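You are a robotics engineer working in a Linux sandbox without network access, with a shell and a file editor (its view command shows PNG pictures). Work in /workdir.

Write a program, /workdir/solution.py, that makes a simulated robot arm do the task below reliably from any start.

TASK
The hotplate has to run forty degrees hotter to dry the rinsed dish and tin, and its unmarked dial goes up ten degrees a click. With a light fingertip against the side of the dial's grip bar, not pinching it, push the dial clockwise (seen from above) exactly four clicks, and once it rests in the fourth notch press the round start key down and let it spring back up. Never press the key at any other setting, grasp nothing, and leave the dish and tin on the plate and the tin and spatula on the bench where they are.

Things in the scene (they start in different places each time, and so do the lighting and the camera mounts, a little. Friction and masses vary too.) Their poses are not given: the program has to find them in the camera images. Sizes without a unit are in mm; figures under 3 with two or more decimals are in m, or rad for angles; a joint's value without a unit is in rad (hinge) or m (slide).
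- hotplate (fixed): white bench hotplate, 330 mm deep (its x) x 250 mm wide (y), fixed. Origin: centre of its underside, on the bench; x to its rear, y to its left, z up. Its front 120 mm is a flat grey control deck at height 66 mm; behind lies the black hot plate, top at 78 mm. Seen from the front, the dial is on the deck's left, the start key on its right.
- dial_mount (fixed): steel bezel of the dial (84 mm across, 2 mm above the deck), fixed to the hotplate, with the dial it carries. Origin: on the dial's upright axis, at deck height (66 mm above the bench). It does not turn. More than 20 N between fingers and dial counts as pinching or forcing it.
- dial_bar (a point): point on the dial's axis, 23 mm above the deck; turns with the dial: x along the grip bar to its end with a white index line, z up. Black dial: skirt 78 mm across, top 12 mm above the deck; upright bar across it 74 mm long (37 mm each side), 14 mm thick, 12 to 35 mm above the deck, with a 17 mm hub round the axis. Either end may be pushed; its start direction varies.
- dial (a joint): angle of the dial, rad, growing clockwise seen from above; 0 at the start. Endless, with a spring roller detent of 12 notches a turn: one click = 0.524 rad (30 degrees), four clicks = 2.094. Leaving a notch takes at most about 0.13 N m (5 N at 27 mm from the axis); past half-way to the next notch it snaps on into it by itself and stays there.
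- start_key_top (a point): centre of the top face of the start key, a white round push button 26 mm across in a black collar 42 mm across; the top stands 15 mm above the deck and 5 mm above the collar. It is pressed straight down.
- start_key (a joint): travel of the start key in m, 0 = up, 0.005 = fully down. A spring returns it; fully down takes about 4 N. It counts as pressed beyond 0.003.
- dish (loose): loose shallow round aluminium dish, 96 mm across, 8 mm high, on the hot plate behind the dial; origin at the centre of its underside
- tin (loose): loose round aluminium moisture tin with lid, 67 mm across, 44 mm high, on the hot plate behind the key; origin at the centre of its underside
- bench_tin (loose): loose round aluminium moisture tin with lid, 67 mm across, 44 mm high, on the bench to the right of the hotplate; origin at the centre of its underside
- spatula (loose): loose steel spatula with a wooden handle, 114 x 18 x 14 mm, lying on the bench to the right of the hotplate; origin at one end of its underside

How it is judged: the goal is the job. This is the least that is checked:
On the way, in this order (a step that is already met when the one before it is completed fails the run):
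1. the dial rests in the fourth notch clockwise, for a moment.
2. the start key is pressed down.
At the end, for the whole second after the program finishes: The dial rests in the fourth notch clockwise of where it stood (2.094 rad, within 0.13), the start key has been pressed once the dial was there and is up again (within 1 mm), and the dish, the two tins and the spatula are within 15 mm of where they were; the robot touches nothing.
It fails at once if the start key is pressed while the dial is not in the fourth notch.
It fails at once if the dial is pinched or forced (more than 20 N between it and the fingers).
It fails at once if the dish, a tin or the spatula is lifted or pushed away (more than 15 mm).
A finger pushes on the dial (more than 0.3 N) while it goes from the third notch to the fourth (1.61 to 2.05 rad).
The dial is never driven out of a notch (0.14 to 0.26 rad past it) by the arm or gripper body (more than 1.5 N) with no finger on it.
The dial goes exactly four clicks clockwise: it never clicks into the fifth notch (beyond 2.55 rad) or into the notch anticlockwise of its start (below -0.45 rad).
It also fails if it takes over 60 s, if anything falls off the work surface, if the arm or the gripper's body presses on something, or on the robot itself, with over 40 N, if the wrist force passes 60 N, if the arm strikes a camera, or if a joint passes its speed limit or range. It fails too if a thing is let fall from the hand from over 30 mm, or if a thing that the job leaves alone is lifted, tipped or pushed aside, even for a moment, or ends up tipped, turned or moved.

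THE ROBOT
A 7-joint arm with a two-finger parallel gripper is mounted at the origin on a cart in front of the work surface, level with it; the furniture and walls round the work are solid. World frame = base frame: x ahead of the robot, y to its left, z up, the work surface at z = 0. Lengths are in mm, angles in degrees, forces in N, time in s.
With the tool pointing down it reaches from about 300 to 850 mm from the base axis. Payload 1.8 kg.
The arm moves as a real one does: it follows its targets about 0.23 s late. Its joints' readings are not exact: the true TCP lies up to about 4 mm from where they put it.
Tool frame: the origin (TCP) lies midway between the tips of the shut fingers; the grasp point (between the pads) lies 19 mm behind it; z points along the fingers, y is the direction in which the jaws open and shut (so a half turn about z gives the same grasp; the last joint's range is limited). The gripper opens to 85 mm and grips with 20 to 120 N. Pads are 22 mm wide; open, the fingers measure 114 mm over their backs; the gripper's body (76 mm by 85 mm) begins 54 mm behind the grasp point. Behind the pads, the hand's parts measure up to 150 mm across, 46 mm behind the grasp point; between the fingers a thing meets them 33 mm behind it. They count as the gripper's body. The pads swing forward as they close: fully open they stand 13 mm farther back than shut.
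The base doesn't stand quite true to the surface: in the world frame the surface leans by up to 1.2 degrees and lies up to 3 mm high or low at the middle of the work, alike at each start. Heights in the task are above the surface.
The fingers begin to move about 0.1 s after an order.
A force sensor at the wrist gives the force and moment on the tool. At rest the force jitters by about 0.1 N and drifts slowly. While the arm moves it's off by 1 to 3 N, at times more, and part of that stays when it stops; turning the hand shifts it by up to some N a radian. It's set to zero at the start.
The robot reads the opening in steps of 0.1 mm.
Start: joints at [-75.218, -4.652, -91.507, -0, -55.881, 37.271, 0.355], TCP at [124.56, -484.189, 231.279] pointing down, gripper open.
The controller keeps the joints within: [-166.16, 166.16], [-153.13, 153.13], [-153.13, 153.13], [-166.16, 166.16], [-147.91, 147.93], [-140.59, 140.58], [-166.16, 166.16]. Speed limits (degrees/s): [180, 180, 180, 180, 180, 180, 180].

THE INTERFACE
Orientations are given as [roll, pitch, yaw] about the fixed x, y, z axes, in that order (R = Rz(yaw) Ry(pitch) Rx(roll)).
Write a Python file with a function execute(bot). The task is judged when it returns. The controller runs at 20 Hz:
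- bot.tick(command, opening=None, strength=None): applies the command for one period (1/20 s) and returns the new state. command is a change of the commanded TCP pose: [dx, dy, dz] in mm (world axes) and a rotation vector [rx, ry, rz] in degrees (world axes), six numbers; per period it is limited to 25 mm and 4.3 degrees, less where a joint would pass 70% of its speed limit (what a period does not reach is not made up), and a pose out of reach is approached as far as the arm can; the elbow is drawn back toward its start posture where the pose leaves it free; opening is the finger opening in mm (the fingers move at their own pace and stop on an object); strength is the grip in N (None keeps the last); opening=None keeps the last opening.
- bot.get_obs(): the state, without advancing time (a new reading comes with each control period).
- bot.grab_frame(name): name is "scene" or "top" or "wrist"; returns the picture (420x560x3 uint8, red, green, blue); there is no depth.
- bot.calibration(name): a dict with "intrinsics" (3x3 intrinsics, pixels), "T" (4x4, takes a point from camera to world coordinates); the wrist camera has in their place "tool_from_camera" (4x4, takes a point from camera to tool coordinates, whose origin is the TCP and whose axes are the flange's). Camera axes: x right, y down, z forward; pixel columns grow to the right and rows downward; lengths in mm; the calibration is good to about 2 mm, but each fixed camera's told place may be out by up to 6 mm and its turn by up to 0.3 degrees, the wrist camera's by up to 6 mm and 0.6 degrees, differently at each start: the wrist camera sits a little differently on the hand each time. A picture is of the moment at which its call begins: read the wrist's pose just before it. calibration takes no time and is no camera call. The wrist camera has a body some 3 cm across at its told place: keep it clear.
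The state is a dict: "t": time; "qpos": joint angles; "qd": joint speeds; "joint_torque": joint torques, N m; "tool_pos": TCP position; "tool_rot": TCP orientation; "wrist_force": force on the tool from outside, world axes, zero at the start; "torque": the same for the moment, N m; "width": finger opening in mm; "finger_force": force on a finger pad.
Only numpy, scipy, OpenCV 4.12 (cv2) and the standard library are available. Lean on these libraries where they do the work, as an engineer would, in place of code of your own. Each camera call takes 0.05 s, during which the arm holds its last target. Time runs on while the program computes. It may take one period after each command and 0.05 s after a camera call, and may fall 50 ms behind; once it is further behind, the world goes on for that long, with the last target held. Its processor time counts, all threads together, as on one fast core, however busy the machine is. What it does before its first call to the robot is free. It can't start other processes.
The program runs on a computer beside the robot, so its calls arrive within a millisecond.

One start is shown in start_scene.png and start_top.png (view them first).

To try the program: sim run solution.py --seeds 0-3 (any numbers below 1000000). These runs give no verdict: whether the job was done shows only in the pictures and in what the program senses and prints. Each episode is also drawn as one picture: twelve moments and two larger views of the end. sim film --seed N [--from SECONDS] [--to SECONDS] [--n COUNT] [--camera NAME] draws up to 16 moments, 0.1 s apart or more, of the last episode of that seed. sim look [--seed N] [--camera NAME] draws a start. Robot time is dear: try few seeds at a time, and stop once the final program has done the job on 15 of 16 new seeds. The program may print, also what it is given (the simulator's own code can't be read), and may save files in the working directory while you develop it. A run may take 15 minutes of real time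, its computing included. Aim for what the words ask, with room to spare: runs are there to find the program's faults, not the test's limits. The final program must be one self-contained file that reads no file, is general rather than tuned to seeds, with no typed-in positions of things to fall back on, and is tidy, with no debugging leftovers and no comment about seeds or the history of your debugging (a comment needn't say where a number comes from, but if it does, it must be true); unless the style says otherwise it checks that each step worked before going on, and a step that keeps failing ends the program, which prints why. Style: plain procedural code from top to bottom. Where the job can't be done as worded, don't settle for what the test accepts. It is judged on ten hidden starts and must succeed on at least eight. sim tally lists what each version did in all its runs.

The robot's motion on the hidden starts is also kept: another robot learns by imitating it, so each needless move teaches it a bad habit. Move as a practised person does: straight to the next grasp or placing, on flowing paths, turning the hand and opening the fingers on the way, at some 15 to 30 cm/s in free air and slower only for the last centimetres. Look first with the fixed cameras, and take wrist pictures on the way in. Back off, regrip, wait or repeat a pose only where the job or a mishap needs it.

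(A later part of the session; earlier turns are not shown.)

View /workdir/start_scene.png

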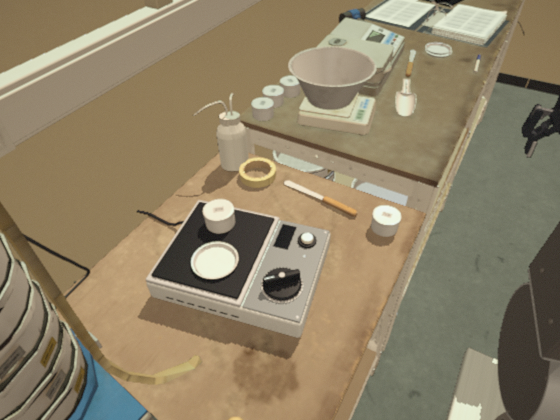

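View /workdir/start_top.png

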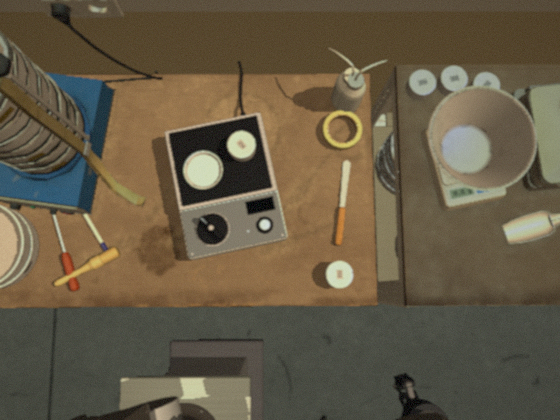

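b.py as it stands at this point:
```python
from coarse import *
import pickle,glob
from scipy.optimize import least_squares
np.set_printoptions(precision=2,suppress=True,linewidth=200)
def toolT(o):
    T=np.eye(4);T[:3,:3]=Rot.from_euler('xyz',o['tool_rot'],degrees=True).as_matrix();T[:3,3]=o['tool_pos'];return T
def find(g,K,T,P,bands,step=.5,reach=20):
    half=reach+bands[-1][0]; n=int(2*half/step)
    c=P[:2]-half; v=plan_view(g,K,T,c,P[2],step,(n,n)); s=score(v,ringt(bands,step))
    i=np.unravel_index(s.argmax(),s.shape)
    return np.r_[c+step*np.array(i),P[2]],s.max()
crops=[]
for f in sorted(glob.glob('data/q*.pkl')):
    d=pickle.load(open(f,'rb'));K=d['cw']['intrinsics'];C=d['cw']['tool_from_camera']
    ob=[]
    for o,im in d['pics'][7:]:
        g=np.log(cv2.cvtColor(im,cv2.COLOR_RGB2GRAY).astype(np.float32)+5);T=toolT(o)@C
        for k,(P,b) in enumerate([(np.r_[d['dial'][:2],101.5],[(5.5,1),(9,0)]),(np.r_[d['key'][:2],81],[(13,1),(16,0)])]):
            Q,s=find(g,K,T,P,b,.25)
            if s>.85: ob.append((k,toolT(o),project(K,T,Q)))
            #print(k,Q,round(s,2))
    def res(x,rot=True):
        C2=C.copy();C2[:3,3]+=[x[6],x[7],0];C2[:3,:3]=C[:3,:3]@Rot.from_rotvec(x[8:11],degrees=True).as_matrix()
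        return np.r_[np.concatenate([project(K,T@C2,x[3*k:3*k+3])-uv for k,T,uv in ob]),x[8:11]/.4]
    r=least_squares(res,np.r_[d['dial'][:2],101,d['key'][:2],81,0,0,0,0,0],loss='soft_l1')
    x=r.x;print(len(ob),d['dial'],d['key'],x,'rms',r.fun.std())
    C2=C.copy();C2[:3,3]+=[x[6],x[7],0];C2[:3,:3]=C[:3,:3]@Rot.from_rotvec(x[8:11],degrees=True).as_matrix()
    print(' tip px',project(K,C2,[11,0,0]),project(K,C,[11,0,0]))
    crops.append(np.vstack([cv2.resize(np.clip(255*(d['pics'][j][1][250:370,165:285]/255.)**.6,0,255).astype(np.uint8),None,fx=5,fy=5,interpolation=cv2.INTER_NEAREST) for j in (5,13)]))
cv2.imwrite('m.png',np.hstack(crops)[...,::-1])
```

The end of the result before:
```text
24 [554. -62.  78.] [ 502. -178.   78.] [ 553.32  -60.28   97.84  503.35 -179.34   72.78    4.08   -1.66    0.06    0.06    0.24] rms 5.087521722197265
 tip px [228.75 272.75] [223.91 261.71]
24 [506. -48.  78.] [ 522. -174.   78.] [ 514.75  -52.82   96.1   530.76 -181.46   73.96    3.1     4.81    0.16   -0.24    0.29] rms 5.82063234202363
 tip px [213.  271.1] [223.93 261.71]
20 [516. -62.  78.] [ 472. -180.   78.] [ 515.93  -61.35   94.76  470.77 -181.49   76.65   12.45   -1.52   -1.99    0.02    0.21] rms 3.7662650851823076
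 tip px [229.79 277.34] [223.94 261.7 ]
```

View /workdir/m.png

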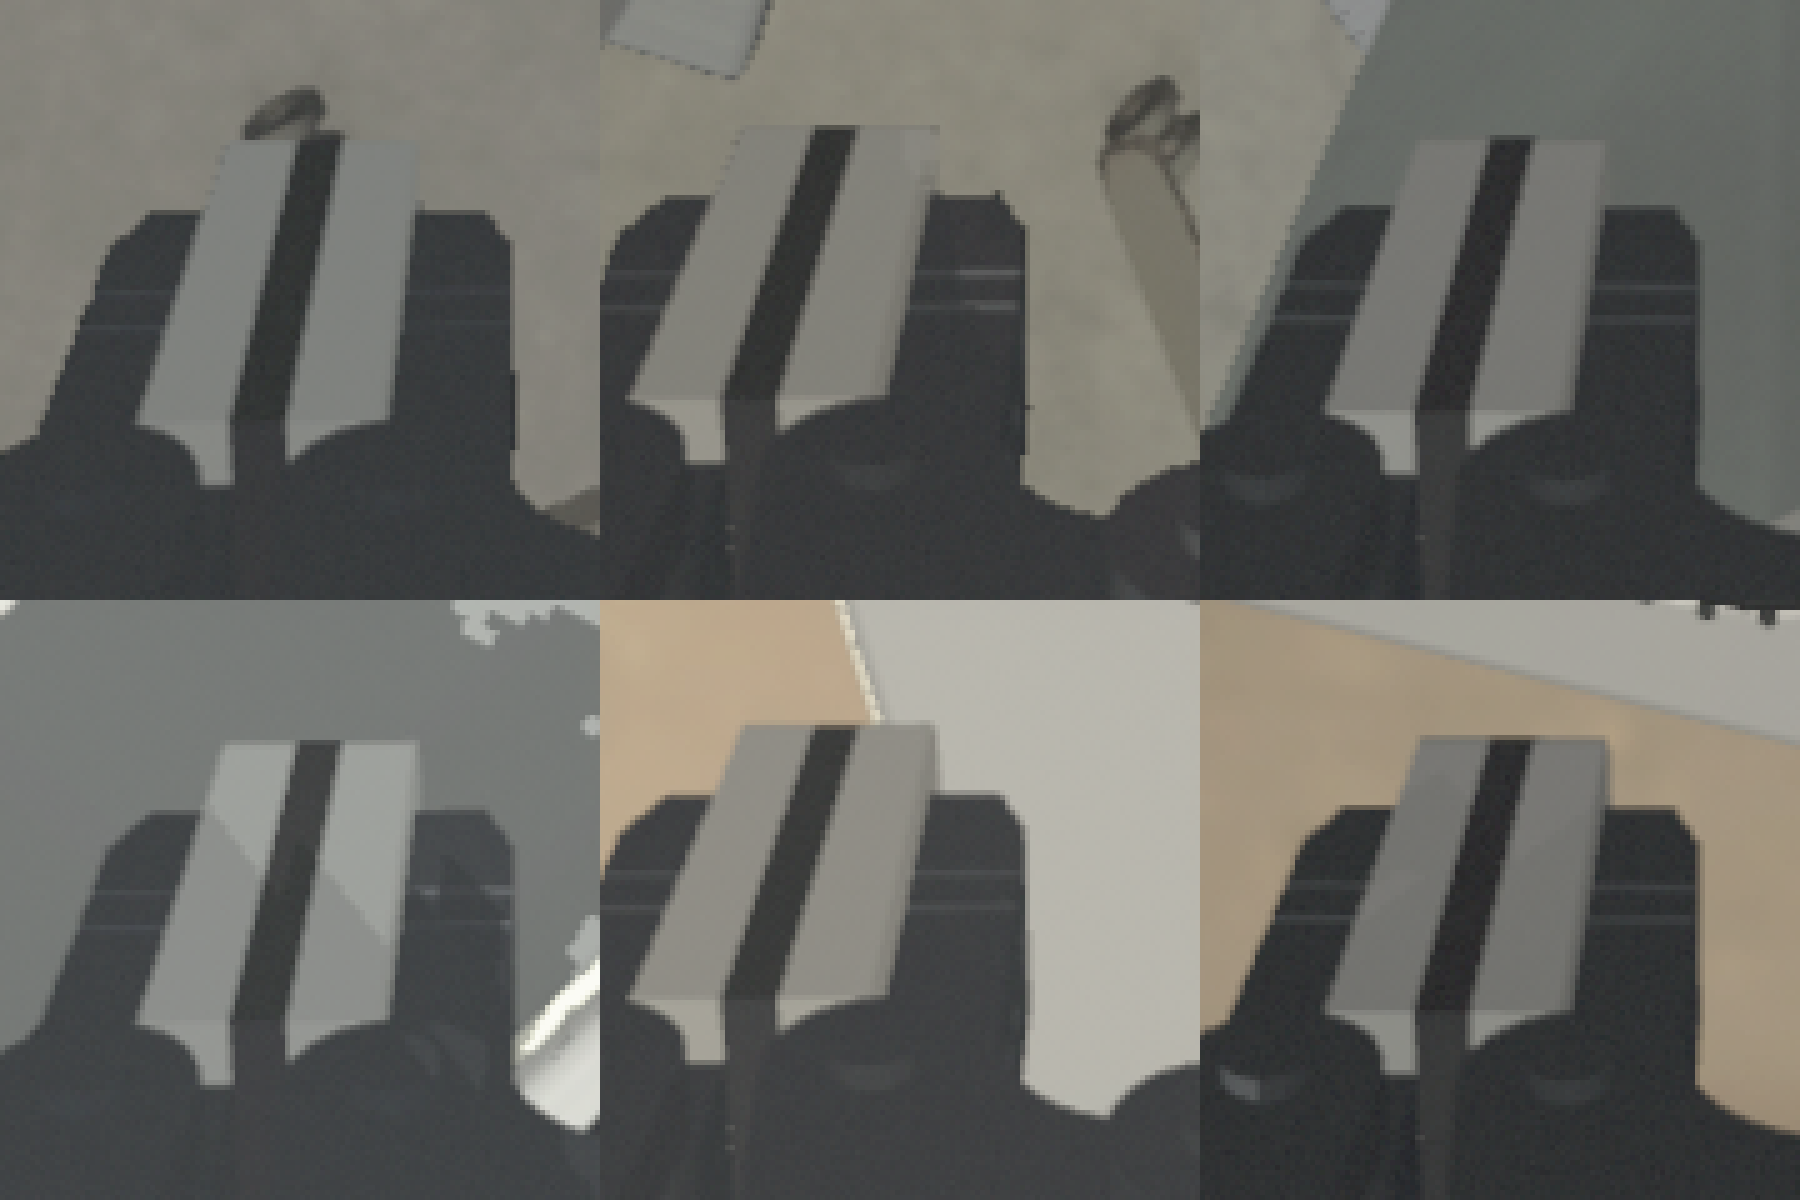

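```bash
cd /workdir; sed -i 's/ob.append((k,toolT(o),project(K,T,Q)))/ob.append((k,toolT(o),project(K,T,Q)));meta.append((o["t"],round(float(s),2),Q,o["qd"]))/; s/    ob=\[\]/    ob=[];meta=[]/' b.py
sed -i "s/^    print(' tip px'/    for m,a,e in zip(meta,ob,r.fun[:-3].reshape(-1,2)): print('  ',a[0],'%.2f'%m[0],m[1],m[2],a[2],e,m[3].round())\n&/" b.py; python3 b.py
```

```text
24 [554. -62.  78.] [ 502. -178.   78.] [ 553.32  -60.28   97.84  503.35 -179.34   72.78    4.08   -1.66    0.06    0.06    0.24] rms 5.087521722197265
   1 3.60 0.94 [ 504.5  -181.25   81.  ] [301.18 225.89] [-0.42 -0.67] [ 15.  13.  10.   0.   5.   3. -37.]
   0 4.05 0.96 [555.   -63.75 101.5 ] [356.31 120.87] [-0.22  0.02] [ 10.  10.   9.   0.   4.   3. -27.]
   0 4.50 0.95 [555.75 -63.   101.5 ] [310.15 161.16] [0.12 0.09] [  3.   5.   5.   1.   2.   2. -10.]
   1 4.50 0.86 [ 507.25 -178.     81.  ] [150.47 288.41] [0.18 0.03] [  3.   5.   5.   1.   2.   2. -10.]
   0 4.80 0.95 [556.   -62.75 101.5 ] [300.01 165.66] [-0.13  0.2 ] [ 0.  1. -0.  0.  1. -0. -1.]
   0 5.10 0.95 [556.   -62.75 101.5 ] [294.21 163.48] [-0.04  0.23] [ 0.  1. -3.  0.  2. -3. -0.]
   0 5.40 0.96 [556.   -62.75 101.5 ] [299.33 173.13] [-0.02  0.04] [ 0.  2. -3.  0.  2. -3. -0.]
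   0 5.70 0.96 [556.   -62.75 101.5 ] [300.91 179.49] [ 0.  -0.1] [ 0.  1. -2.  0.  1. -2. -0.]
   0 6.45 0.96 [555.75 -62.75 101.5 ] [301.07 181.6 ] [0.52 0.1 ] [-0. -0.  0.  0. -0. -0.  0.]
   0 6.85 0.96 [555.75 -62.75 101.5 ] [301.14 182.05] [0.33 0.16] [-0.  0. -2. -0. -0. -1. 16.]
   0 7.25 0.96 [555.5  -63.25 101.5 ] [295.08 180.23] [-0.05 -0.14] [ 1. -5. -5.  0. -2. -2. 43.]
   0 7.65 0.96 [554.5  -63.75 101.5 ] [287.55 181.79] [-0.11 -0.02] [ 3. -6. -6.  0. -2. -3. 63.]
   0 8.05 0.97 [553.25 -64.   101.5 ] [280.63 188.5 ] [-0.54  0.01] [ 5. -4. -4.  0. -1. -2. 72.]
   0 8.45 0.97 [551.75 -63.5  101.5 ] [279.4  198.96] [-0.27  0.08] [ 5. -1. -1. -1.  0. -1. 69.]
   0 8.85 0.94 [550.75 -62.5  101.5 ] [281.72 199.87] [0.11 0.3 ] [ 4.  0. -0. -1. -0. -0. 54.]
   0 9.25 0.93 [550.25 -62.   101.5 ] [283.35 198.86] [-0.37  0.2 ] [ 2.  2.  1. -1.  1. -0. 27.]
   0 9.65 0.94 [550.   -61.75 101.5 ] [275.41 203.09] [-0.17 -0.12] [-5.  0.  0. -0.  0.  0. -3.]
   0 10.00 0.96 [549.75 -62.25 101.5 ] [194.3  196.34] [ 0.16 -0.14] [-16.  -1.   0.  -0.   0.  -0. -16.]
   1 10.00 0.86 [ 503.5  -177.25   81.  ] [435.12 266.46] [0.6  0.49] [-16.  -1.   0.  -0.   0.  -0. -16.]
   0 10.35 0.96 [549.25 -63.   101.5 ] [ 75.3 179. ] [ 0.44 -0.34] [-17.   0.   0.  -0.   0.  -0. -17.]
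   1 10.35 0.91 [ 502.5 -179.5   81. ] [336.98 252.33] [ 0.2  -0.11] [-17.   0.   0.  -0.   0.  -0. -17.]
   0 10.70 1.0 [538.5  -60.25 101.5 ] [-26.42 181.55] [  2.73 -24.54] [-10.   3.   3.   0.   0.   1. -10.]
   1 10.70 0.88 [ 501.75 -181.25   81.  ] [260.24 235.83] [-0.22 -0.48] [-10.   3.   3.   0.   0.   1. -10.]
   0 11.45 1.0 [550.75 -76.   101.5 ] [-27.57 151.82] [-26.77   5.07] [-0. -0. -0.  0.  0. -0. -0.]
 tip px [228.75 272.75] [223.91 261.71]
24 [506. -48.  78.] [ 522. -174.   78.] [ 514.75  -52.82   96.1   530.76 -181.46   73.96    3.1     4.81    0.16   -0.24    0.29] rms 5.82063234202363
   0 3.60 1.0 [490.75 -46.   101.5 ] [275.17 -33.27] [41.9   0.15] [ 17.  10.   7.   1.   5.   1. -28.]
   1 3.60 0.91 [ 524.75 -180.25   81.  ] [432.33 175.88] [-0.6   0.13] [ 17.  10.   7.   1.   5.   1. -28.]
   0 4.05 0.98 [509.75 -55.25 101.5 ] [330.66 100.  ] [-0.67 -0.08] [ 11.   9.   6.   0.   4.   2. -20.]
   1 4.05 0.87 [ 525.75 -180.5    81.  ] [383.61 297.49] [-0.04 -0.26] [ 11.   9.   6.   0.   4.   2. -20.]
   0 4.50 0.94 [510.75 -55.25 101.5 ] [305.65 165.11] [-0.76  0.09] [ 4.  4.  3.  0.  2.  1. -8.]
   0 4.80 0.95 [510.5  -55.25 101.5 ] [298.69 175.36] [0.07 0.1 ] [ 0.  1. -0.  0.  1.  0. -1.]
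   0 5.10 0.96 [510.5  -55.25 101.5 ] [292.15 176.86] [0.16 0.08] [ 0.  2. -4.  0.  2. -3. -0.]
   0 5.40 0.96 [510.5  -55.25 101.5 ] [298.29 184.89] [-0.01 -0.21] [ 0.  2. -4.  0.  2. -3. -0.]
   0 5.70 0.97 [510.5 -55.  101.5] [300.23 190.92] [-0.12  0.08] [ 0.  1. -2. -0.  1. -2. -0.]
   0 6.45 0.97 [510.25 -55.   101.5 ] [300.37 193.48] [ 0.41 -0.02] [-0.  0. -0. -0. -0.  0. -0.]
   0 6.85 0.97 [510.25 -54.75 101.5 ] [300.76 193.62] [0.28 0.25] [ 1.  0. -2. -0.  0. -1. 16.]
   0 7.25 0.94 [510.  -54.  101.5] [295.18 191.62] [0.27 0.08] [ 3. -4. -3.  0. -1. -2. 45.]
   0 7.65 0.97 [510.   -52.75 101.5 ] [293.69 191.04] [-0.35 -0.43] [ 5. -4. -3. -0. -1. -2. 65.]
   0 8.05 0.98 [510.5  -50.75 101.5 ] [291.   188.94] [-0.18 -0.12] [ 6. -0. -0. -1.  0. -1. 74.]
   0 8.45 0.98 [511.75 -49.25 101.5 ] [289.13 176.79] [-0.36  0.13] [ 5.  3.  1. -1. -0.  1. 69.]
   0 8.85 0.98 [513.25 -48.25 101.5 ] [279.65 177.75] [0.23 0.05] [ 3.  4.  4. -1.  2.  1. 53.]
   0 9.25 0.99 [514.25 -48.25 101.5 ] [274.73 179.36] [-0.28 -0.11] [ 1.  3.  2. -1.  1.  1. 26.]
   0 9.65 0.99 [514.75 -48.25 101.5 ] [268.76 188.63] [0.12 0.08] [-7.  2.  3. -0.  1.  1. -6.]
   0 10.00 0.97 [514.75 -49.5  101.5 ] [202.59 241.26] [-0.04  0.22] [-18.   7.   7.  -0.   3.   2. -18.]
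   1 10.00 0.91 [ 531.   -173.75   81.  ] [425.06  65.58] [ 0.57 -0.39] [-18.   7.   7.  -0.   3.   2. -18.]
   0 10.35 0.96 [514.75 -51.   101.5 ] [111.94 312.33] [0.42 0.12] [-18.  11.  10.  -0.   4.   3. -18.]
   1 10.35 0.91 [ 531. -176.   81.] [324.01 144.56] [0.   0.02] [-18.  11.  10.  -0.   4.   3. -18.]
   1 10.70 0.92 [ 530.75 -177.75   81.  ] [249.04 204.74] [-0.45 -0.24] [-10.   7.   7.   0.   3.   2. -10.]
   1 11.45 0.92 [ 531.   -178.25   81.  ] [226.79 222.23] [-0.15  0.18] [-0.  0.  0.  0. -0. -0. -0.]
 tip px [213.  271.1] [223.93 261.71]
20 [516. -62.  78.] [ 472. -180.   78.] [ 515.93  -61.35   94.76  470.77 -181.49   76.65   12.45   -1.52   -1.99    0.02    0.21] rms 3.7662650851823076
   0 3.60 0.85 [511.5  -64.25 101.5 ] [106.67  76.55] [0.53 1.7 ] [18. 11.  7.  0.  6. -0. -3.]
   1 3.60 0.92 [ 467.75 -181.5    81.  ] [346.66 117.07] [-0.32  0.21] [18. 11.  7.  0.  6. -0. -3.]
   0 4.05 0.89 [512.5 -63.5 101.5] [214.22 134.28] [0.3  0.52] [11. 10.  7. -0.  5.  2. -3.]
   1 4.05 0.89 [ 469.5 -180.    81. ] [427.42 193.86] [0.4  0.39] [11. 10.  7. -0.  5.  2. -3.]
   0 4.50 0.92 [512.75 -63.   101.5 ] [269.29 174.9 ] [-0.04 -1.05] [ 4.  4.  3.  0.  2.  1. -2.]
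   1 4.50 0.86 [ 470.   -179.25   81.  ] [465.96 242.59] [ 0.01 -0.67] [ 4.  4.  3.  0.  2.  1. -2.]
   0 4.80 0.93 [512.75 -63.   101.5 ] [278.26 182.78] [-0.27 -1.42] [ 0.  1. -0.  0.  1.  0. -0.]
   0 5.10 0.93 [513.  -63.  101.5] [278.4  190.79] [-0.26 -1.05] [ 0.  2. -4.  0.  2. -3. -0.]
   0 5.40 0.94 [513.  -63.  101.5] [279.26 193.62] [-0.29 -0.25] [ 0.  2. -4.  0.  2. -3. -0.]
   0 5.70 0.94 [512.75 -63.   101.5 ] [279.45 199.67] [-0.26 -0.25] [-0.  1. -2.  0.  1. -2. -0.]
   0 6.45 0.94 [512.75 -63.   101.5 ] [279.99 202.25] [-0.27 -0.06] [ 0.  0.  0. -0.  0.  0. -0.]
   0 6.85 0.94 [512.75 -62.75 101.5 ] [280.4  201.92] [0.07 0.11] [ 1.  1.  0. -0.  1.  0. 17.]
   0 7.25 0.91 [512.75 -62.   101.5 ] [284.56 201.91] [0.31 0.72] [ 3.  4.  4. -0.  2.  1. 45.]
   0 7.65 0.94 [512.75 -61.   101.5 ] [284.7  205.34] [0.17 0.65] [ 2.  7.  6. -1.  2.  2. 63.]
   0 8.05 0.88 [513.25 -59.5  101.5 ] [286.12 209.86] [0.55 0.08] [ 0.  8.  8. -1.  2.  3. 68.]
   0 8.45 0.85 [514.   -58.25 101.5 ] [292.4  208.03] [-0.19 -0.55] [-2.  7.  7. -0.  2.  3. 62.]
   0 8.85 0.89 [515.5 -58.  101.5] [293.74 208.21] [ 0.31 -0.11] [-3.  4.  4. -0.  1.  2. 47.]
   0 9.25 0.88 [516.25 -58.   101.5 ] [295.96 209.55] [ 0.02 -0.09] [-2.  2.  2. -0.  0.  1. 23.]
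   0 9.65 0.87 [516.5 -58.5 101.5] [302.71 220.61] [ 0.17 -0.07] [-6. -2. -1. -0. -0.  0. -1.]
   0 10.70 1.0 [499.   -62.75 101.5 ] [310.89 439.46] [-24.27   1.53] [-10.  -3.  -3.   0.  -1.  -1. -10.]
 tip px [229.79 277.34] [223.94 261.7 ]
```

```bash
cd /workdir; cat > solution.py <<'E'
"""Push the hotplate's dial four clicks clockwise with a fingertip, then press the start key.

Lengths are in mm, angles in degrees, times in s. A pose is [x, y, z, yaw], tool pointing down.
Directions grow anticlockwise seen from above.
"""
import cv2
import numpy as np
from scipy.spatial.transform import Rotation

# The robot
START_POSE = np.array([124.56, -484.189, 231.279, -75.573])  # its target at the start
MAX_STEP, MAX_TURN = 22.0, 4.2          # per period, inside the controller's limits
PAD_HALF_WIDTH = 11.0                   # along tool x
TIP_HALF_THICKNESS = 7.0                # shut pads, along tool y
SEAM_END = np.array([11.0, 0.0, 0.0])   # visible end of the seam between the shut pads

# The hotplate; heights are above the bench
SKIRT_TOP, BAR_TOP, KEY_TOP = 78.0, 101.0, 81.0
BAR_HALF_THICKNESS = 7.0
CLICK, CLICKS = 30.0, 4
NOTCH_TOLERANCE = 7.0
KEY_TRAVEL = 5.0

# Round patterns seen from above: (outer radius, brightness) from the centre outward
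DIAL_PATTERN = [(6, 0.6), (39, 0.0), (48, 1.0)]
KEY_PATTERN = [(13, 1.0), (21, 0.0), (26, 0.5)]
CAP_PATTERN = [(5.8, 1.0), (9, 0.0)]
KEY_TOP_PATTERN = [(13, 1.0), (17, 0.0)]

# The motion
CONTACT_RADIUS = 30.0   # where the fingertip meets the bar
CONTACT_DEPTH = 13.0    # fingertip below the bar's top
CANT = 6.0              # the outer finger leads, so that it alone touches
ENTRY_GAP = 10.0        # between finger and bar on the way down
STOP_SHORT = 4.0        # the detent pulls the dial the rest of the way
PRESS_SPEED = 14.0
PRESS_FORCE = 7.0       # more than the key's spring: it has reached its stop
JAM_FORCE = 12.0


class Failure(Exception):
    """A step did not work, and the job cannot go on."""


def wrap(angle):
    return (angle + 180.0) % 360.0 - 180.0


def heading(angle):
    a = np.radians(angle)
    return np.stack([np.cos(a), np.sin(a), np.zeros_like(a)], axis=-1)


def ease(u, ramp=0.5):
    """Go from 0 to 1 as u does, speeding up and slowing down over a share `ramp` of the time."""
    u = min(max(u, 0.0), 1.0)
    if u > 0.5:
        return 1.0 - ease(1.0 - u, ramp)
    return (u * u / (2 * ramp) if u < ramp else u - ramp / 2) / (1 - ramp)


# ---------------------------------------------------------------- pictures

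def grey(picture):
    return cv2.cvtColor(picture, cv2.COLOR_RGB2GRAY).astype(np.float32)


def project(K, T, points):
    q = (points - T[:3, 3]) @ T[:3, :3] @ K.T
    return q[..., :2] / q[..., 2:]


def plan_view(image, K, T, low, high, z, step):
    """Resample a picture on the plane at height z: rows run along x, columns along y."""
    grid = np.array([[0, step, low[0]], [step, 0, low[1]], [0, 0, z], [0, 0, 1.0]])
    size = tuple(int(round((high[i] - low[i]) / step)) for i in (1, 0))
    return cv2.warpPerspective(image, K @ np.linalg.inv(T)[:3] @ grid, size,
                               flags=cv2.INTER_LINEAR | cv2.WARP_INVERSE_MAP,
                               borderMode=cv2.BORDER_REPLICATE)


def find_round(image, K, T, pattern, centre, reach, step):
    """Best match of a round pattern within reach of centre, at its height: (point, score)."""
    n = int(pattern[-1][0] / step)
    radius = step * np.hypot(*np.mgrid[-n:n + 1, -n:n + 1])
    template = np.select([radius <= r for r, _ in pattern], [v for _, v in pattern], pattern[-1][1])
    template = cv2.GaussianBlur(template.astype(np.float32), (0, 0), 0.8)
    low, high = centre[:2] - reach, centre[:2] + reach
    view = plan_view(image, K, T, low - n * step, high + n * step, centre[2], step)
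    _, score, _, (col, row) = cv2.minMaxLoc(cv2.matchTemplate(view, template, cv2.TM_CCOEFF_NORMED))
    return np.r_[low + step * np.array([row, col]), centre[2]], score


def find_index_line(image, K, T, cap, flank):
    """Direction of the white line that points away from the dial's cap: (angle, contrast)."""
    angles = np.arange(360.0)
    rays = cap + heading(angles)[:, None] * np.arange(18.0, 33.0)[:, None]
    across = flank * heading(angles + 90)[:, None]
    brightness = []
    for points in (rays, rays + across, rays - across):
        pixels = project(K, T, points).astype(np.float32)
        brightness.append(cv2.remap(image, pixels, None, cv2.INTER_LINEAR).mean(axis=1))
    ridge = brightness[0] - np.maximum(brightness[1], brightness[2])
    near = np.arange(-8, 9) + ridge.argmax()
    weights = np.maximum(ridge[near % 360] - ridge.max() / 2, 1e-6)
    return np.average(near, weights=weights), ridge.max()


def survey(bot):
    """Find the dial's cap, its index line and the key, roughly, with the top camera."""
    calibration = bot.calibration("top")
    K, T = calibration["intrinsics"], calibration["T"]
    within_reach = np.array([575.0, 0.0, SKIRT_TOP]), np.array([275.0, 500.0])
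    for _ in range(3):
        image = grey(bot.grab_frame("top"))
        dial, dial_score = find_round(image, K, T, DIAL_PATTERN, *within_reach, 2.5)
        key, key_score = find_round(image, K, T, KEY_PATTERN, dial, 200.0, 2.0)
        cap, _ = find_round(image, K, T, CAP_PATTERN, np.r_[dial[:2], BAR_TOP], 8.0, 1.0)
        index, contrast = find_index_line(image, K, T, cap, 5.0)
        if min(dial_score, key_score) > 0.72 and contrast > 12:
            return {"cap": cap, "key": np.r_[key[:2], KEY_TOP], "index": index,
                    "cap_rays": [], "key_rays": [], "key_from_cap": np.r_[key[:2], KEY_TOP] - cap}
    raise Failure("the top camera does not show the dial and the key")


def mount_error(image, K, mount):
    """Shift (tool axes) that puts the wrist camera right, from where it sees the shut fingertips."""
    step, low, high = 0.25, np.array([-18.0, -35.0]), np.array([18.0, 27.0])
    side = plan_view(image, K, mount[[1, 2, 0, 3]], low, high, SEAM_END[0], step)
    y, z = np.meshgrid(np.arange(-6, 6.1, step), np.arange(-12, 6.1, step), indexing="ij")
    stripes = np.where(abs(y) < 1.6, -1.0, np.where(abs(y) > 2.5, 1.0, 0.0))
    stripes /= np.where(stripes < 0, (stripes[:, 0] < 0).sum(), (stripes[:, 0] > 0).sum())
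    template = stripes * np.where(z < 0, 1 / (z[0] < 0).sum(), -0.5 / (z[0] >= 0).sum())
    _, contrast, _, (col, row) = cv2.minMaxLoc(
        cv2.matchTemplate(side, template.astype(np.float32), cv2.TM_CCORR))
    if contrast < 0.35:
        return None
    seen = np.r_[SEAM_END[0], low + step * np.array([row, col]) - [y[0, 0], z[0, 0]]]
    eye = mount[:3, 3]
    return SEAM_END - (eye + (seen - eye) * (SEAM_END[2] - eye[2]) / (seen[2] - eye[2]))


def in_clear_view(K, T, point, radius):
    """Whether a disc lies inside the wrist picture and clear of the fingers."""
    depth = (point - T[:3, 3]) @ T[:3, 2]
    (u, v), r = project(K, T, point), radius * K[0, 0] / depth
    inside = depth > 0 and r < u < 560 - r and r < v < 345 - r
    return inside and (v + r < 275 or abs(u - 222) > 60 + r)


def triangulate(rays, height):
    """Point nearest to the rays (eye, point), drawn weakly toward the expected height."""
    rows, values = [np.array([[0, 0, 0.06]])], [[0.06 * height]]
    for eye, point in rays:
        along = (point - eye) / np.linalg.norm(point - eye)
        rows.append(np.eye(3) - np.outer(along, along))
        values.append(rows[-1] @ eye)
    return np.linalg.lstsq(np.vstack(rows), np.concatenate(values), rcond=None)[0]


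def wrist_picture(bot):
    """Log brightness, which keeps its contrast in shadow, and the tool's pose at that moment."""
    state = bot.get_obs()
    image = np.log(grey(bot.grab_frame("wrist")) + 5)
    tool = np.eye(4)
    tool[:3, :3] = Rotation.from_euler("xyz", state["tool_rot"], degrees=True).as_matrix()
    tool[:3, 3] = state["tool_pos"]
    return image, tool


def look(bot, camera, scene):
    """Refine the scene with a wrist picture. Returns whether it showed the dial's direction."""
    image, tool = wrist_picture(bot)
    K, T = camera["K"], tool @ camera["mount"]
    dial_seen = False
    if in_clear_view(K, T, scene["cap"], 12.0):
        cap, score = find_round(image, K, T, CAP_PATTERN, scene["cap"], 20.0, 0.3)
        if score > 0.75 and in_clear_view(K, T, cap, 9.0):
            index, contrast = find_index_line(image, K, T, cap, 3.5)
            if contrast > 0.6:
                scene["cap_rays"].append((T[:3, 3], cap))
                scene["cap"] = triangulate(scene["cap_rays"], BAR_TOP)
                scene["index"] = index
                dial_seen = True
    expected = scene["cap"] + scene["key_from_cap"]
    if scene["cap_rays"] and in_clear_view(K, T, expected, 15.0):
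        key, score = find_round(image, K, T, KEY_TOP_PATTERN, expected, 12.0, 0.5)
        if score > 0.75:
            scene["key_rays"].append((T[:3, 3], key))
    scene["key"] = triangulate(scene["key_rays"], expected[2]) if scene["key_rays"] else expected
    return dial_seen


def correct_mount(bot, camera):
    """Put the wrist camera's place right with one more picture of the fingertips."""
    shift = mount_error(wrist_picture(bot)[0], camera["K"], camera["told"])
    if shift is not None:
        camera["shifts"].append(shift)
        camera["mount"][:3, 3] = camera["told"][:3, 3] + np.median(camera["shifts"], axis=0)


# ---------------------------------------------------------------- motion

def now(bot):
    return bot.get_obs()["t"]


def step_to(bot, target, pose):
    """Move the arm's target (updated in place) toward pose for one period, fingers shut."""
    change = pose - target
    change /= max(1.0, np.linalg.norm(change[:3]) / MAX_STEP, abs(change[3]) / MAX_TURN)
    target += change
    return bot.tick([*change[:3], 0.0, 0.0, change[3]], opening=0.0, strength=20.0)


def rise(bot, target, height, duration=0.5):
    start, t0 = target.copy(), now(bot)
    while now(bot) - t0 < duration + 0.2:
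        step_to(bot, target, start + [0, 0, height * ease((now(bot) - t0 + 0.05) / duration), 0])


def bar_pose(cap, end, gap):
    """Pose with the fingertip `gap` behind the bar's end that points along `end`."""
    yaw = end - 90 - CANT
    corner = cap + CONTACT_RADIUS * heading(end) + (BAR_HALF_THICKNESS + gap) * heading(end + 90)
    tcp = corner - PAD_HALF_WIDTH * heading(yaw) - TIP_HALF_THICKNESS * heading(yaw + 90)
    return np.r_[tcp - [0, 0, CONTACT_DEPTH], yaw]


def nearest_end(index, wanted):
    """Direction of that end of the bar which points nearest to `wanted`."""
    return wanted + (index - wanted + 90) % 180 - 90


def reach_bar(bot, target, camera, scene, end):
    """Sweep in and sink behind the bar, looking on the way. Returns the end's direction."""
    hover, sink_time = 50.0, 0.85
    start, goal = target.copy(), bar_pose(scene["cap"], end, ENTRY_GAP)
    duration = max(np.linalg.norm(goal[:3] - start[:3]) / 215, abs(goal[3] - start[3]) / 58, 1.0)
    t0, next_look, sink_from, indices = now(bot), duration - 0.7, np.inf, []
    next_mount_look = 1.1
    while (t := now(bot) - t0) < sink_from + 0.8 * sink_time:
        if not camera["shifts"] or (len(camera["shifts"]) < 3 and t < next_look - 0.1):
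            if t >= next_mount_look and bot.get_obs()["width"] < 1:
                correct_mount(bot, camera)
                next_mount_look = t + 0.25
        elif next_look <= t < sink_from + 0.35:
            if look(bot, camera, scene):
                indices.append(scene["index"])
                end = nearest_end(scene["index"], end)
            next_look = t + 0.22
        if sink_from == np.inf:
            if t >= duration - 0.25 and len(indices) > 1 and abs(wrap(indices[-1] - indices[-2])) < 4:
                sink_from = t
            elif t > duration + 2:
                raise Failure("the wrist camera does not show the fingertips and the dial")
        t = now(bot) - t0 + 0.05
        goal += 0.35 * (bar_pose(scene["cap"], end, ENTRY_GAP) - goal)
        pose = start + (goal + [0, 0, hover, 0] - start) * ease(t / duration, 0.27)
        pose[2] -= hover * ease((t - sink_from) / sink_time)
        step_to(bot, target, pose)
    return end


def push_bar(bot, target, scene, end, final_end):
    """Carry the fingertip round the dial's axis, the hand turning with the bar."""
    sweep = end - final_end - STOP_SHORT
    duration = 0.6 + sweep / 60
    left_over = target - bar_pose(scene["cap"], end, ENTRY_GAP)
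    t0, forces = now(bot), []
    while (t := now(bot) - t0 + 0.05) < duration + 0.25:
        angle = end - sweep * ease((t - 0.25) / duration, 0.5 / duration)
        pose = bar_pose(scene["cap"], angle, ENTRY_GAP * (1 - ease(t / 0.65)))
        forces.append(step_to(bot, target, pose + left_over * np.exp(-t / 0.1))["wrist_force"])
        # The sensor's zero wanders as the hand turns, so only a quick rise means a jam.
        if np.linalg.norm(forces[-1] - forces[-8:][0]) > JAM_FORCE:
            target_back = bar_pose(scene["cap"], angle, ENTRY_GAP + 5)
            step_to(bot, target, target_back + [0, 0, 5, 0])
            return


def cross_to_key(bot, target, camera, scene, first_index):
    """Lift off the bar and count the clicks; if they are right, go on to just above the key."""
    start, t0 = target.copy(), now(bot)
    lifted = start + np.r_[-5 * heading(start[3])[:2], CONTACT_DEPTH + 22, 0]
    key, cross_from, next_look, clicks = scene["key"].copy(), np.inf, 0.35, None
    while (t := now(bot) - t0) < cross_from + 1.2:
        if next_look <= t < cross_from + 0.9:
            next_look = t + 0.25
            if look(bot, camera, scene) and t < cross_from + 0.4:
                turned = wrap(first_index - scene["index"] - CLICKS * CLICK) + CLICKS * CLICK
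                notch = round(turned / CLICK)
                if abs(turned - notch * CLICK) < NOTCH_TOLERANCE:
                    clicks = notch
                    cross_from = min(cross_from, t)
            if clicks is None and t > 2:
                raise Failure("the dial is not seen resting in a notch")
        if clicks not in (None, CLICKS) and t > 0.6:
            break
        t = now(bot) - t0 + 0.05
        key += 0.35 * (scene["key"] - key)
        pose = start + (lifted - start) * ease(t / 0.55)
        if clicks == CLICKS:
            pose[:2] += (key[:2] - lifted[:2]) * ease((t - cross_from) / 0.95)
            pose[2] += (key[2] + 7 - lifted[2]) * ease((t - cross_from - 0.6) / 0.7)
        step_to(bot, target, pose)
    return clicks


def press_key(bot, target, scene):
    """Press down until the key meets its stop, then let it up. Returns whether it did."""
    key = scene["key"]
    unloaded = []
    pressed = False
    while not pressed and target[2] > key[2] - KEY_TRAVEL - 12:
        state = step_to(bot, target, np.r_[key[:2], target[2] - PRESS_SPEED * 0.05, target[3]])
        if len(unloaded) < 6:
            unloaded.append(state["wrist_force"][2])
        pressed = state["wrist_force"][2] - np.median(unloaded) > PRESS_FORCE
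    step_to(bot, target, np.r_[target[:2], max(target[2], state["tool_pos"][2]), target[3]])
    rise(bot, target, 40.0, 0.6)
    return pressed


# ---------------------------------------------------------------- the job

def execute(bot):
    target = START_POSE.copy()
    calibration = bot.calibration("wrist")
    told = np.array(calibration["tool_from_camera"])
    camera = {"K": np.array(calibration["intrinsics"]), "told": told, "mount": told.copy(), "shifts": []}
    try:
        scene = survey(bot)

        # Push the end that keeps the last joint nearest to the middle of its range.
        bearing = np.degrees(np.arctan2(scene["cap"][1], scene["cap"][0]))
        end = nearest_end(scene["index"], bearing + 90 + CANT + CLICKS * CLICK / 2)
        end = reach_bar(bot, target, camera, scene, end)
        first_index, final_end = scene["index"], end - CLICKS * CLICK

        for attempt in range(3):
            if attempt:
                end = reach_bar(bot, target, camera, scene, final_end + (CLICKS - clicks) * CLICK)
            push_bar(bot, target, scene, end, final_end)
            clicks = cross_to_key(bot, target, camera, scene, first_index)
            if not 0 <= clicks < CLICKS:
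                break
        if clicks != CLICKS:
            raise Failure(f"the dial stands at {clicks} clicks, so the key is left alone")

        if not press_key(bot, target, scene):
            raise Failure("the key's stop was not felt")
        print("Done: the dial is four clicks on and the start key has been pressed.")
    except Failure as reason:
        print("Stopped:", reason)
E
cat > hooks.py <<'E'

import pickle, time
_execute=execute; _look=look; _survey=survey
EXTRA=False
_L={'ticks':[],'pics':[],'looks':[],'marks':[]}
def _wrapf(name):
    f=globals()[name]
    def g(bot,*a):
        _L['marks'].append((name,now(bot))); _L['stage']=name
        return f(bot,*a)
    globals()[name]=g
for _n in ('reach_bar','push_bar','cross_to_key','press_key','rise'): _wrapf(_n)
def look(bot,camera,scene):
    r=_look(bot,camera,scene); _L['camera']=camera; _L['scene']=scene
    _L['looks'].append((now(bot),r,scene['cap'].copy(),scene['index'],scene['key'].copy(),len(scene['key_rays'])))
    return r
def survey(bot):
    s=_survey(bot); _L['survey']=dict(s); return s
class _B:
    def __init__(s,b): s.b=b; s.p=START_POSE.copy(); s.n=0
    def __getattr__(s,n): return getattr(s.b,n)
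    def tick(s,c,**k):
        o=s.b.tick(c,**k); s.p=s.p+np.array(c)[[0,1,2,5]]; _L['ticks'].append((s.p,o)); s.n+=1
        if EXTRA and _L.get('stage')=='push_bar' and s.n%3==0: s.grab_frame('wrist')
        return o
    def grab_frame(s,n):
        o=s.b.get_obs(); im=s.b.grab_frame(n); _L['pics'].append((n,o,im,_L.get('stage'))); return im
def execute(bot):
    b=_B(bot); _execute(b)
    np.set_printoptions(precision=1,suppress=True,linewidth=200)
    _L['ctop']=bot.calibration('top')
    s=_L['survey']; print('survey',s['cap'],round(s['index'],1),s['key'],'shifts',*_L['camera']['shifts'])
    print([(n,round(t,2)) for n,t in _L['marks']])
    for l in _L['looks']: print('%.2f'%l[0],l[1],l[2],'%.1f'%l[3],l[4],l[5])
    fn='data/r%d.pkl'%time.time_ns(); print(fn)
    pickle.dump(_L,open(fn,'wb'))
E
python3 - <<'E'
from solution import *
import pickle,glob,time
np.set_printoptions(precision=2,suppress=True,linewidth=200)
for f in sorted(glob.glob('data/q*.pkl')):
    d=pickle.load(open(f,'rb'));K=d['cw']['intrinsics'];C=d['cw']['tool_from_camera']
    t=time.time()
    print(np.array([x if (x:=mount_error(np.log(grey(im)+5),K,C)) is not None else [np.nan]*3 for o,im in d['pics'][2:]])[:,:2].T,time.time()-t)
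for f in sorted(glob.glob('data/p*.pkl')):
    d=pickle.load(open(f,'rb'))
    class B:
        calibration=lambda s,n:d['c'+n]
        grab_frame=lambda s,n:d[n]
    t=time.process_time();print(survey(B()),time.process_time()-t)
E
```

```text
[[ 6.24  6.38 12.13 12.13  6.24  6.24  6.38  5.83  6.24  7.09  6.24  6.24  6.24  6.24  6.24  6.24  6.24 12.29 12.29 12.29 12.29 12.29 12.29 12.29 -8.16]
 [-1.44 -1.4  10.1  10.1  -1.44 -1.44 -1.4  14.51 -1.44  7.64 -1.44 -1.44 -1.44 -1.44 -1.44 -1.44 -1.44 10.16 10.16 10.16 10.16 10.16 10.16 10.16  4.81]] 0.07046151161193848
[[ 5.01  5.01  5.15 11.   11.   10.84 10.84 10.84 10.84 10.84 10.84 10.84 10.84 10.84 10.84 11.16 10.69  5.01  5.15  5.15  5.15  4.88  5.15  5.01  5.01]
 [ 4.44  4.44  4.49 16.38 16.38 16.3  16.3  16.3  16.3  16.3  16.3  16.3  16.3  16.3  16.3  16.45 -5.84  4.44  4.49  4.49  4.49  4.4   4.76  4.44  4.44]] 0.06290221214294434
[[ 11.64  11.8    6.1    6.1    6.1   11.64  11.8   11.8   11.8   11.8   11.8   11.8   11.8   11.8   11.8   11.8   11.64  11.8   11.8   11.64  11.8   11.64  11.8   11.96  11.64]
 [ 10.5   10.86  -0.92  -0.92  -0.92  10.5   10.56  10.56  10.56  10.56  10.56  10.56  10.56  10.56  10.56  10.56 -10.38  10.56  10.56 -10.38  11.15  10.21  10.56  10.63 -10.38]] 0.028360366821289062
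{'cap': array([516.5, -60.5, 101. ]), 'key': array([ 471.5, -180.5,   81. ]), 'index': np.float64(271.4254112558587), 'cap_rays': [], 'key_rays': [], 'key_from_cap': array([ -45., -120.,  -20.])} 0.011561617999999996
{'cap': array([ 479., -100.,  101.]), 'key': array([ 468., -228.,   81.]), 'index': np.float64(304.8234249293384), 'cap_rays': [], 'key_rays': [], 'key_from_cap': array([ -11., -128.,  -20.])} 0.01001985900000002
{'cap': array([506. , -47.5, 101. ]), 'key': array([ 521. , -173.5,   81. ]), 'index': np.float64(358.29745264887737), 'cap_rays': [], 'key_rays': [], 'key_from_cap': array([  15., -126.,  -20.])} 0.010681699999999905
{'cap': array([553.5, -60.5, 101. ]), 'key': array([ 502.5, -178.5,   81. ]), 'index': np.float64(23.103234067097862), 'cap_rays': [], 'key_rays': [], 'key_from_cap': array([ -51., -118.,  -20.])} 0.009890913999999862
```

```bash
cd /workdir; python3 - <<'E'
s=open('solution.py').read()
a=s.index("    step, low, high = 0.25"); b=s.index("    eye = mount[:3, 3]")
s=s[:a]+'''    step, low, high = 0.25, np.array([-13.0, -38.0]), np.array([13.0, 24.0])
    side = plan_view(image, K, mount[[1, 2, 0, 3]], low, high, SEAM_END[0], step)  # tool y by z
    # The seam is a narrow dark line between two light pads; find where it stops.
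    flank, length, beyond = 11, 48, 20
    seam = np.minimum(side[:-2 * flank], side[2 * flank:]) - side[flank:-flank]
    seam = cv2.blur(np.maximum(seam, 0), (1, 9))
    ending = np.r_[np.full(length, 1 / length), np.full(beyond, -0.6 / beyond)].astype(np.float32)
    _, contrast, _, (col, row) = cv2.minMaxLoc(cv2.matchTemplate(seam, ending[None], cv2.TM_CCORR))
    if contrast < 0.3:
        return None
    seen = np.r_[SEAM_END[0], low + step * np.array([row + flank, col + length - 0.5])]
'''+s[b:]
s=s.replace("np.array([11.0, 0.0, 0.0])   #","np.array([9.0, 0.0, 0.0])    #")
open('solution.py','w').write(s)
E
cat > t.py <<'E'
from solution import *
import pickle,glob,time
np.set_printoptions(precision=1,suppress=True,linewidth=200)
for f in sorted(glob.glob('data/q*.pkl')):
    d=pickle.load(open(f,'rb'));K=d['cw']['intrinsics'];C=d['cw']['tool_from_camera']
    print(np.array([x if (x:=mount_error(np.log(grey(im)+5),K,C)) is not None else [np.nan]*3 for o,im in d['pics'][2:]])[:,:2].T)
    cam=dict(K=K,told=C,mount=C.copy(),shifts=[])
    cap=np.r_[d['dial'][:2],101];key=np.r_[d['key'][:2],81]
    sc={"cap":cap,"key":key,"index":0,"cap_rays":[],"key_rays":[],"key_from_cap":key-cap}
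    for i,(o,im) in enumerate(d['pics']):
        class B:
            get_obs=lambda s:o
            grab_frame=lambda s,n:im
        if i in (2,3,4): correct_mount(B(),cam)
        if i>5:
            t=time.process_time();r=look(B(),cam,sc);print(r,sc['cap'],round(sc['index'],1),sc['key'],len(sc['key_rays']),round(time.process_time()-t,3))
E
python3 t.py
```

```text
[[ 4.3  4.4  4.4  3.9  4.3  4.3  4.5  3.6  4.3  4.3  4.3  4.3  4.3  4.3  4.3  4.3  4.3  4.4  4.4  4.4  4.4  4.5  4.4  4.4  4.4]
 [-1.4 -1.4 -1.4 -1.5 -1.4 -1.4 -1.4 -1.6 -1.4 -1.4 -1.4 -1.4 -1.4 -1.4 -1.4 -1.4 -1.4 -1.4 -1.4 -1.4 -1.4 -1.4 -1.4 -1.4 -1.4]]
False [554. -62. 101.] 0 [ 502. -178.   81.] 0 0.002
False [554. -62. 101.] 0 [ 502. -178.   81.] 0 0.002
True [552.6 -60.1 101. ] 24.6 [ 500.6 -176.1   81. ] 0 0.006
True [553.  -60.1  98.7] 24.2 [ 501.  -176.1   78.7] 0 0.005
True [553.2 -60.1  98.1] 24.3 [ 503.7 -176.1   78.1] 1 0.007
True [553.1 -60.1  98.2] 24.0 [ 503.8 -176.4   77.8] 2 0.006
True [553.2 -60.1  98. ] 24.3 [ 503.7 -176.8   77.1] 3 0.006
True [553.2 -60.1  97.8] 24.3 [ 503.4 -178.7   73.9] 4 0.007
True [553.2 -60.2  97.5] 24.1 [ 503.4 -178.6   74. ] 5 0.007
True [553.3 -60.2  97.3] 24.2 [ 503.4 -178.7   74. ] 5 0.005
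True [553.2 -60.1  97.6] 24.6 [ 503.4 -178.6   74.1] 5 0.005
True [553.2 -60.2  97.6] 24.4 [ 503.4 -178.6   74.1] 5 0.005
True [553.4 -60.3  96.9] 24.5 [ 503.4 -178.8   73.8] 5 0.005
True [553.4 -60.4  96.7] 24.4 [ 503.4 -178.8   73.7] 5 0.005
True [553.4 -60.4  96.7] 24.0 [ 503.4 -178.9   73.7] 5 0.005
True [553.4 -60.3  96.8] 23.9 [ 503.1 -180.9   70.3] 6 0.007
True [553.4 -60.3  96.9] 24.6 [ 503.2 -180.6   70.4] 7 0.007
True [553.3 -60.3  97. ] 24.5 [ 503.3 -180.2   70.9] 8 0.007
True [553.3 -60.2  97.4] 24.4 [ 503.4 -179.8   71.5] 9 0.007
False [553.3 -60.2  97.4] 24.4 [ 503.4 -179.6   71.8] 10 0.004
False [553.3 -60.2  97.4] 24.4 [ 503.4 -179.6   71.9] 11 0.004
[[3.1 3.1 3.2 3.2 3.2 3.2 3.2 3.2 3.2 3.2 3.2 3.2 3.2 3.2 3.2 3.2 3.1 3.1 3.1 3.2 3.1 2.9 3.1 3.1 3.1]
 [4.5 4.5 4.6 4.6 4.6 4.6 4.6 4.6 4.6 4.6 4.6 4.6 4.6 4.6 4.6 4.6 4.5 4.5 4.5 4.6 4.5 4.5 4.5 4.5 4.5]]
False [506. -48. 101.] 0 [ 522. -174.   81.] 0 0.002
False [506. -48. 101.] 0 [ 522. -174.   81.] 0 0.002
True [514.8 -53.  101. ] 359.0 [ 530.8 -178.5   81. ] 1 0.007
True [515.5 -53.3  96.2] 358.6 [ 531.6 -181.3   76.2] 1 0.005
True [515.4 -53.2  97.1] -0.8 [ 531.4 -180.8   77.1] 1 0.005
True [515.4 -53.2  97.1] 358.8 [ 531.4 -180.8   77.1] 1 0.005
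True [515.3 -53.2  97. ] 358.7 [ 531.4 -180.9   77. ] 1 0.005
True [515.3 -53.2  96.8] 358.7 [ 531.5 -181.    76.8] 1 0.005
True [515.3 -53.2  96.7] -1.5 [ 531.5 -181.    76.7] 1 0.005
True [515.3 -53.2  96.6] 358.5 [ 531.5 -181.1   76.6] 1 0.005
True [515.2 -53.2  96.8] 358.2 [ 531.5 -180.9   76.8] 1 0.007
True [515.2 -53.1  97.3] -1.3 [ 531.4 -180.7   77.3] 1 0.007
True [515.2 -53.1  97.4] -0.6 [ 531.3 -180.2   78. ] 2 0.01
True [515.1 -53.   97.8] 359.0 [ 531.3 -180.2   78. ] 2 0.007
True [515.1 -53.   98. ] 359.0 [ 531.2 -180.2   78. ] 2 0.007
True [515.1 -53.   98.1] 359.0 [ 531.2 -180.2   78. ] 2 0.007
True [515.  -53.   98.1] 359.0 [ 531.2 -180.2   78. ] 2 0.007
True [515.  -53.1  97.8] 359.7 [ 531.2 -179.9   78.4] 3 0.008
True [514.9 -53.2  97.5] -0.4 [ 530.9 -181.    76.8] 4 0.008
False [514.9 -53.2  97.5] -0.4 [ 530.7 -181.4   76.2] 5 0.004
False [514.9 -53.2  97.5] -0.4 [ 530.6 -181.6   75.9] 6 0.004
[[ 4.1  4.   4.1  4.1  4.1  4.1  4.1  4.1  4.1  4.1  4.1  4.1  4.1  4.1  4.1  4.3  4.3  4.3  4.3  4.3  4.3  4.4  4.3  4.3  4.1]
 [-0.9 -1.  -0.9 -0.9 -0.9 -0.9 -0.9 -0.9 -0.9 -0.9 -0.9 -0.9 -0.9 -0.9 -0.9 -0.9 -0.9 -0.9 -0.9 -0.9 -0.9 -0.6 -0.9 -0.9 -0.9]]
False [516. -62. 101.] 0 [ 472. -180.   81.] 0 0.002
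True [515.8 -63.7 101. ] 270.8 [ 472.3 -181.2   81. ] 1 0.006
True [516.2 -61.7  95.8] 270.1 [ 471.3 -182.3   72.8] 2 0.006
True [516.1 -61.9  96.7] 270.4 [ 471.3 -182.2   73. ] 3 0.006
True [516.  -61.9  96.7] 270.1 [ 471.2 -182.2   72.7] 4 0.006
True [516.  -61.9  97. ] 270.2 [ 471.1 -182.1   72.9] 5 0.006
True [516.  -61.9  97. ] 270.2 [ 471.2 -182.    73.1] 6 0.006
True [516.  -61.9  97. ] 270.0 [ 471.1 -182.    72.9] 7 0.006
True [516.  -61.9  97.1] 270.0 [ 471.  -182.1   72.6] 8 0.006
True [516.  -61.9  97.1] 269.9 [ 470.9 -182.1   72.4] 9 0.006
True [516.  -61.9  97.2] 269.7 [ 470.9 -182.1   72.4] 9 0.005
True [516.  -61.9  97.4] 270.1 [ 470.9 -182.1   72.4] 9 0.005
True [516.  -61.8  97.6] 269.6 [ 470.9 -182.1   72.4] 9 0.005
True [516.  -61.8  97.8] 271.0 [ 470.9 -182.1   72.4] 9 0.005
True [516.  -61.8  98. ] 270.0 [ 470.9 -182.1   72.5] 9 0.005
True [516.  -61.8  98.1] 270.0 [ 470.9 -182.1   72.5] 9 0.005
True [516.  -61.7  98. ] 270.7 [ 470.9 -182.1   72.5] 9 0.005
False [516.  -61.7  98. ] 270.7 [ 470.9 -182.1   72.5] 9 0.002
False [516.  -61.7  98. ] 270.7 [ 470.9 -181.9   72.7] 10 0.003
False [516.  -61.7  98. ] 270.7 [ 471.  -181.8   73. ] 11 0.003
False [516.  -61.7  98. ] 270.7 [ 471.  -181.8   73. ] 11 0.001
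```

```bash
cd /workdir; python3 - <<'E'
s=open('solution.py').read()
s=s.replace('''    scene["key"] = triangulate(scene["key_rays"], expected[2]) if scene["key_rays"] else expected
''','''    if scene["key_rays"]:
        expected[:2] = triangulate(scene["key_rays"], expected[2])[:2]
    scene["key"] = expected
''')
open('solution.py','w').write(s)
E
(cat solution.py; sed 's/^EXTRA=False/EXTRA=True/' hooks.py) > dev.py; sim run dev.py --seeds 0-1
```

```text
seed 0: ran (11.85 s)
  peaks (forces smoothed over 0.04 s; joint_speed as a share of its limit): {'wrist_N': 11.61, 'joint_speed': 0.36}
  printed:
    Done: the dial is four clicks on and the start key has been pressed.
    survey [553.5 -60.5 101. ] 23.1 [ 502.5 -178.5   81. ] shifts [ 4.3 -1.4  0. ] [ 4.4 -1.4  0. ] [ 4.4 -1.4  0. ]
    [('reach_bar', 0.05), ('push_bar', 3.95), ('cross_to_key', 6.7), ('press_key', 8.55), ('rise', 9.75)]
    2.55 False [553.5 -60.5 101. ] 23.1 [ 502.5 -178.5   81. ] 0
    2.80 False [553.5 -60.5 101. ] 23.1 [ 502.5 -178.5   81. ] 0
    3.05 True [552.7 -59.5 101. ] 23.9 [ 501.7 -177.5   81. ] 0
    3.30 True [552.8 -59.6 100.3] 24.4 [ 501.8 -177.6   80.3] 0
    3.55 True [552.9 -59.6  99.9] 24.4 [ 501.9 -177.6   79.9] 0
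    7.15 False [552.9 -59.6  99.9] 24.4 [ 501.9 -177.6   79.9] 0
    7.40 True [553.2 -60.3  97.5] 264.5 [ 502.2 -178.3   77.5] 0
    7.65 True [553.2 -60.4  97.2] 264.2 [ 502.2 -178.4   77.2] 0
    7.90 True [553.2 -60.4  97.3] 264.4 [ 506.7 -176.9   77.3] 1
    8.15 True [553.2 -60.3  97.6] 264.6 [ 502.9 -180.    77.6] 2
    data/r1799214616294732590.pkl
seed 1: ran (11.45 s)
  peaks (forces smoothed over 0.04 s; joint_speed as a share of its limit): {'wrist_N': 13.07, 'joint_speed': 0.36}
  printed:
    Done: the dial is four clicks on and the start key has been pressed.
    survey [506.  -47.5 101. ] 358.3 [ 521.  -173.5   81. ] shifts [3.1 4.5 0. ] [3.1 4.5 0. ] [3.2 4.6 0. ]
    [('reach_bar', 0.05), ('push_bar', 3.55), ('cross_to_key', 6.3), ('press_key', 8.15), ('rise', 9.3)]
    2.15 False [506.  -47.5 101. ] 358.3 [ 521.  -173.5   81. ] 0
    2.40 False [506.  -47.5 101. ] 358.3 [ 521.  -173.5   81. ] 0
    2.65 True [514.5 -53.4 101. ] 359.1 [ 530.5 -178.4   81. ] 1
    2.90 True [514.9 -53.4  97.1] -0.9 [ 531.1 -180.8   77.1] 1
    3.15 True [515.  -53.4  96.2] 358.4 [ 531.3 -181.3   76.2] 1
    6.70 False [515.  -53.4  96.2] 358.4 [ 531.3 -181.3   76.2] 1
    6.95 True [514.7 -53.3  97.8] 239.4 [ 531.  -180.4   77.8] 1
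    7.20 True [514.6 -53.3  97.9] 239.2 [ 531.  -180.3   77.9] 1
    7.45 False [514.6 -53.3  97.9] 239.2 [ 530.8 -179.9   77.9] 2
    7.70 False [514.6 -53.3  97.9] 239.2 [ 530.7 -180.9   77.9] 3
    data/r1799214616712935059.pkl
seed 0 drawn, picture: /workdir/pics/film_9_0.png
seed 1 drawn, picture: /workdir/pics/film_9_1.png
2 run
```

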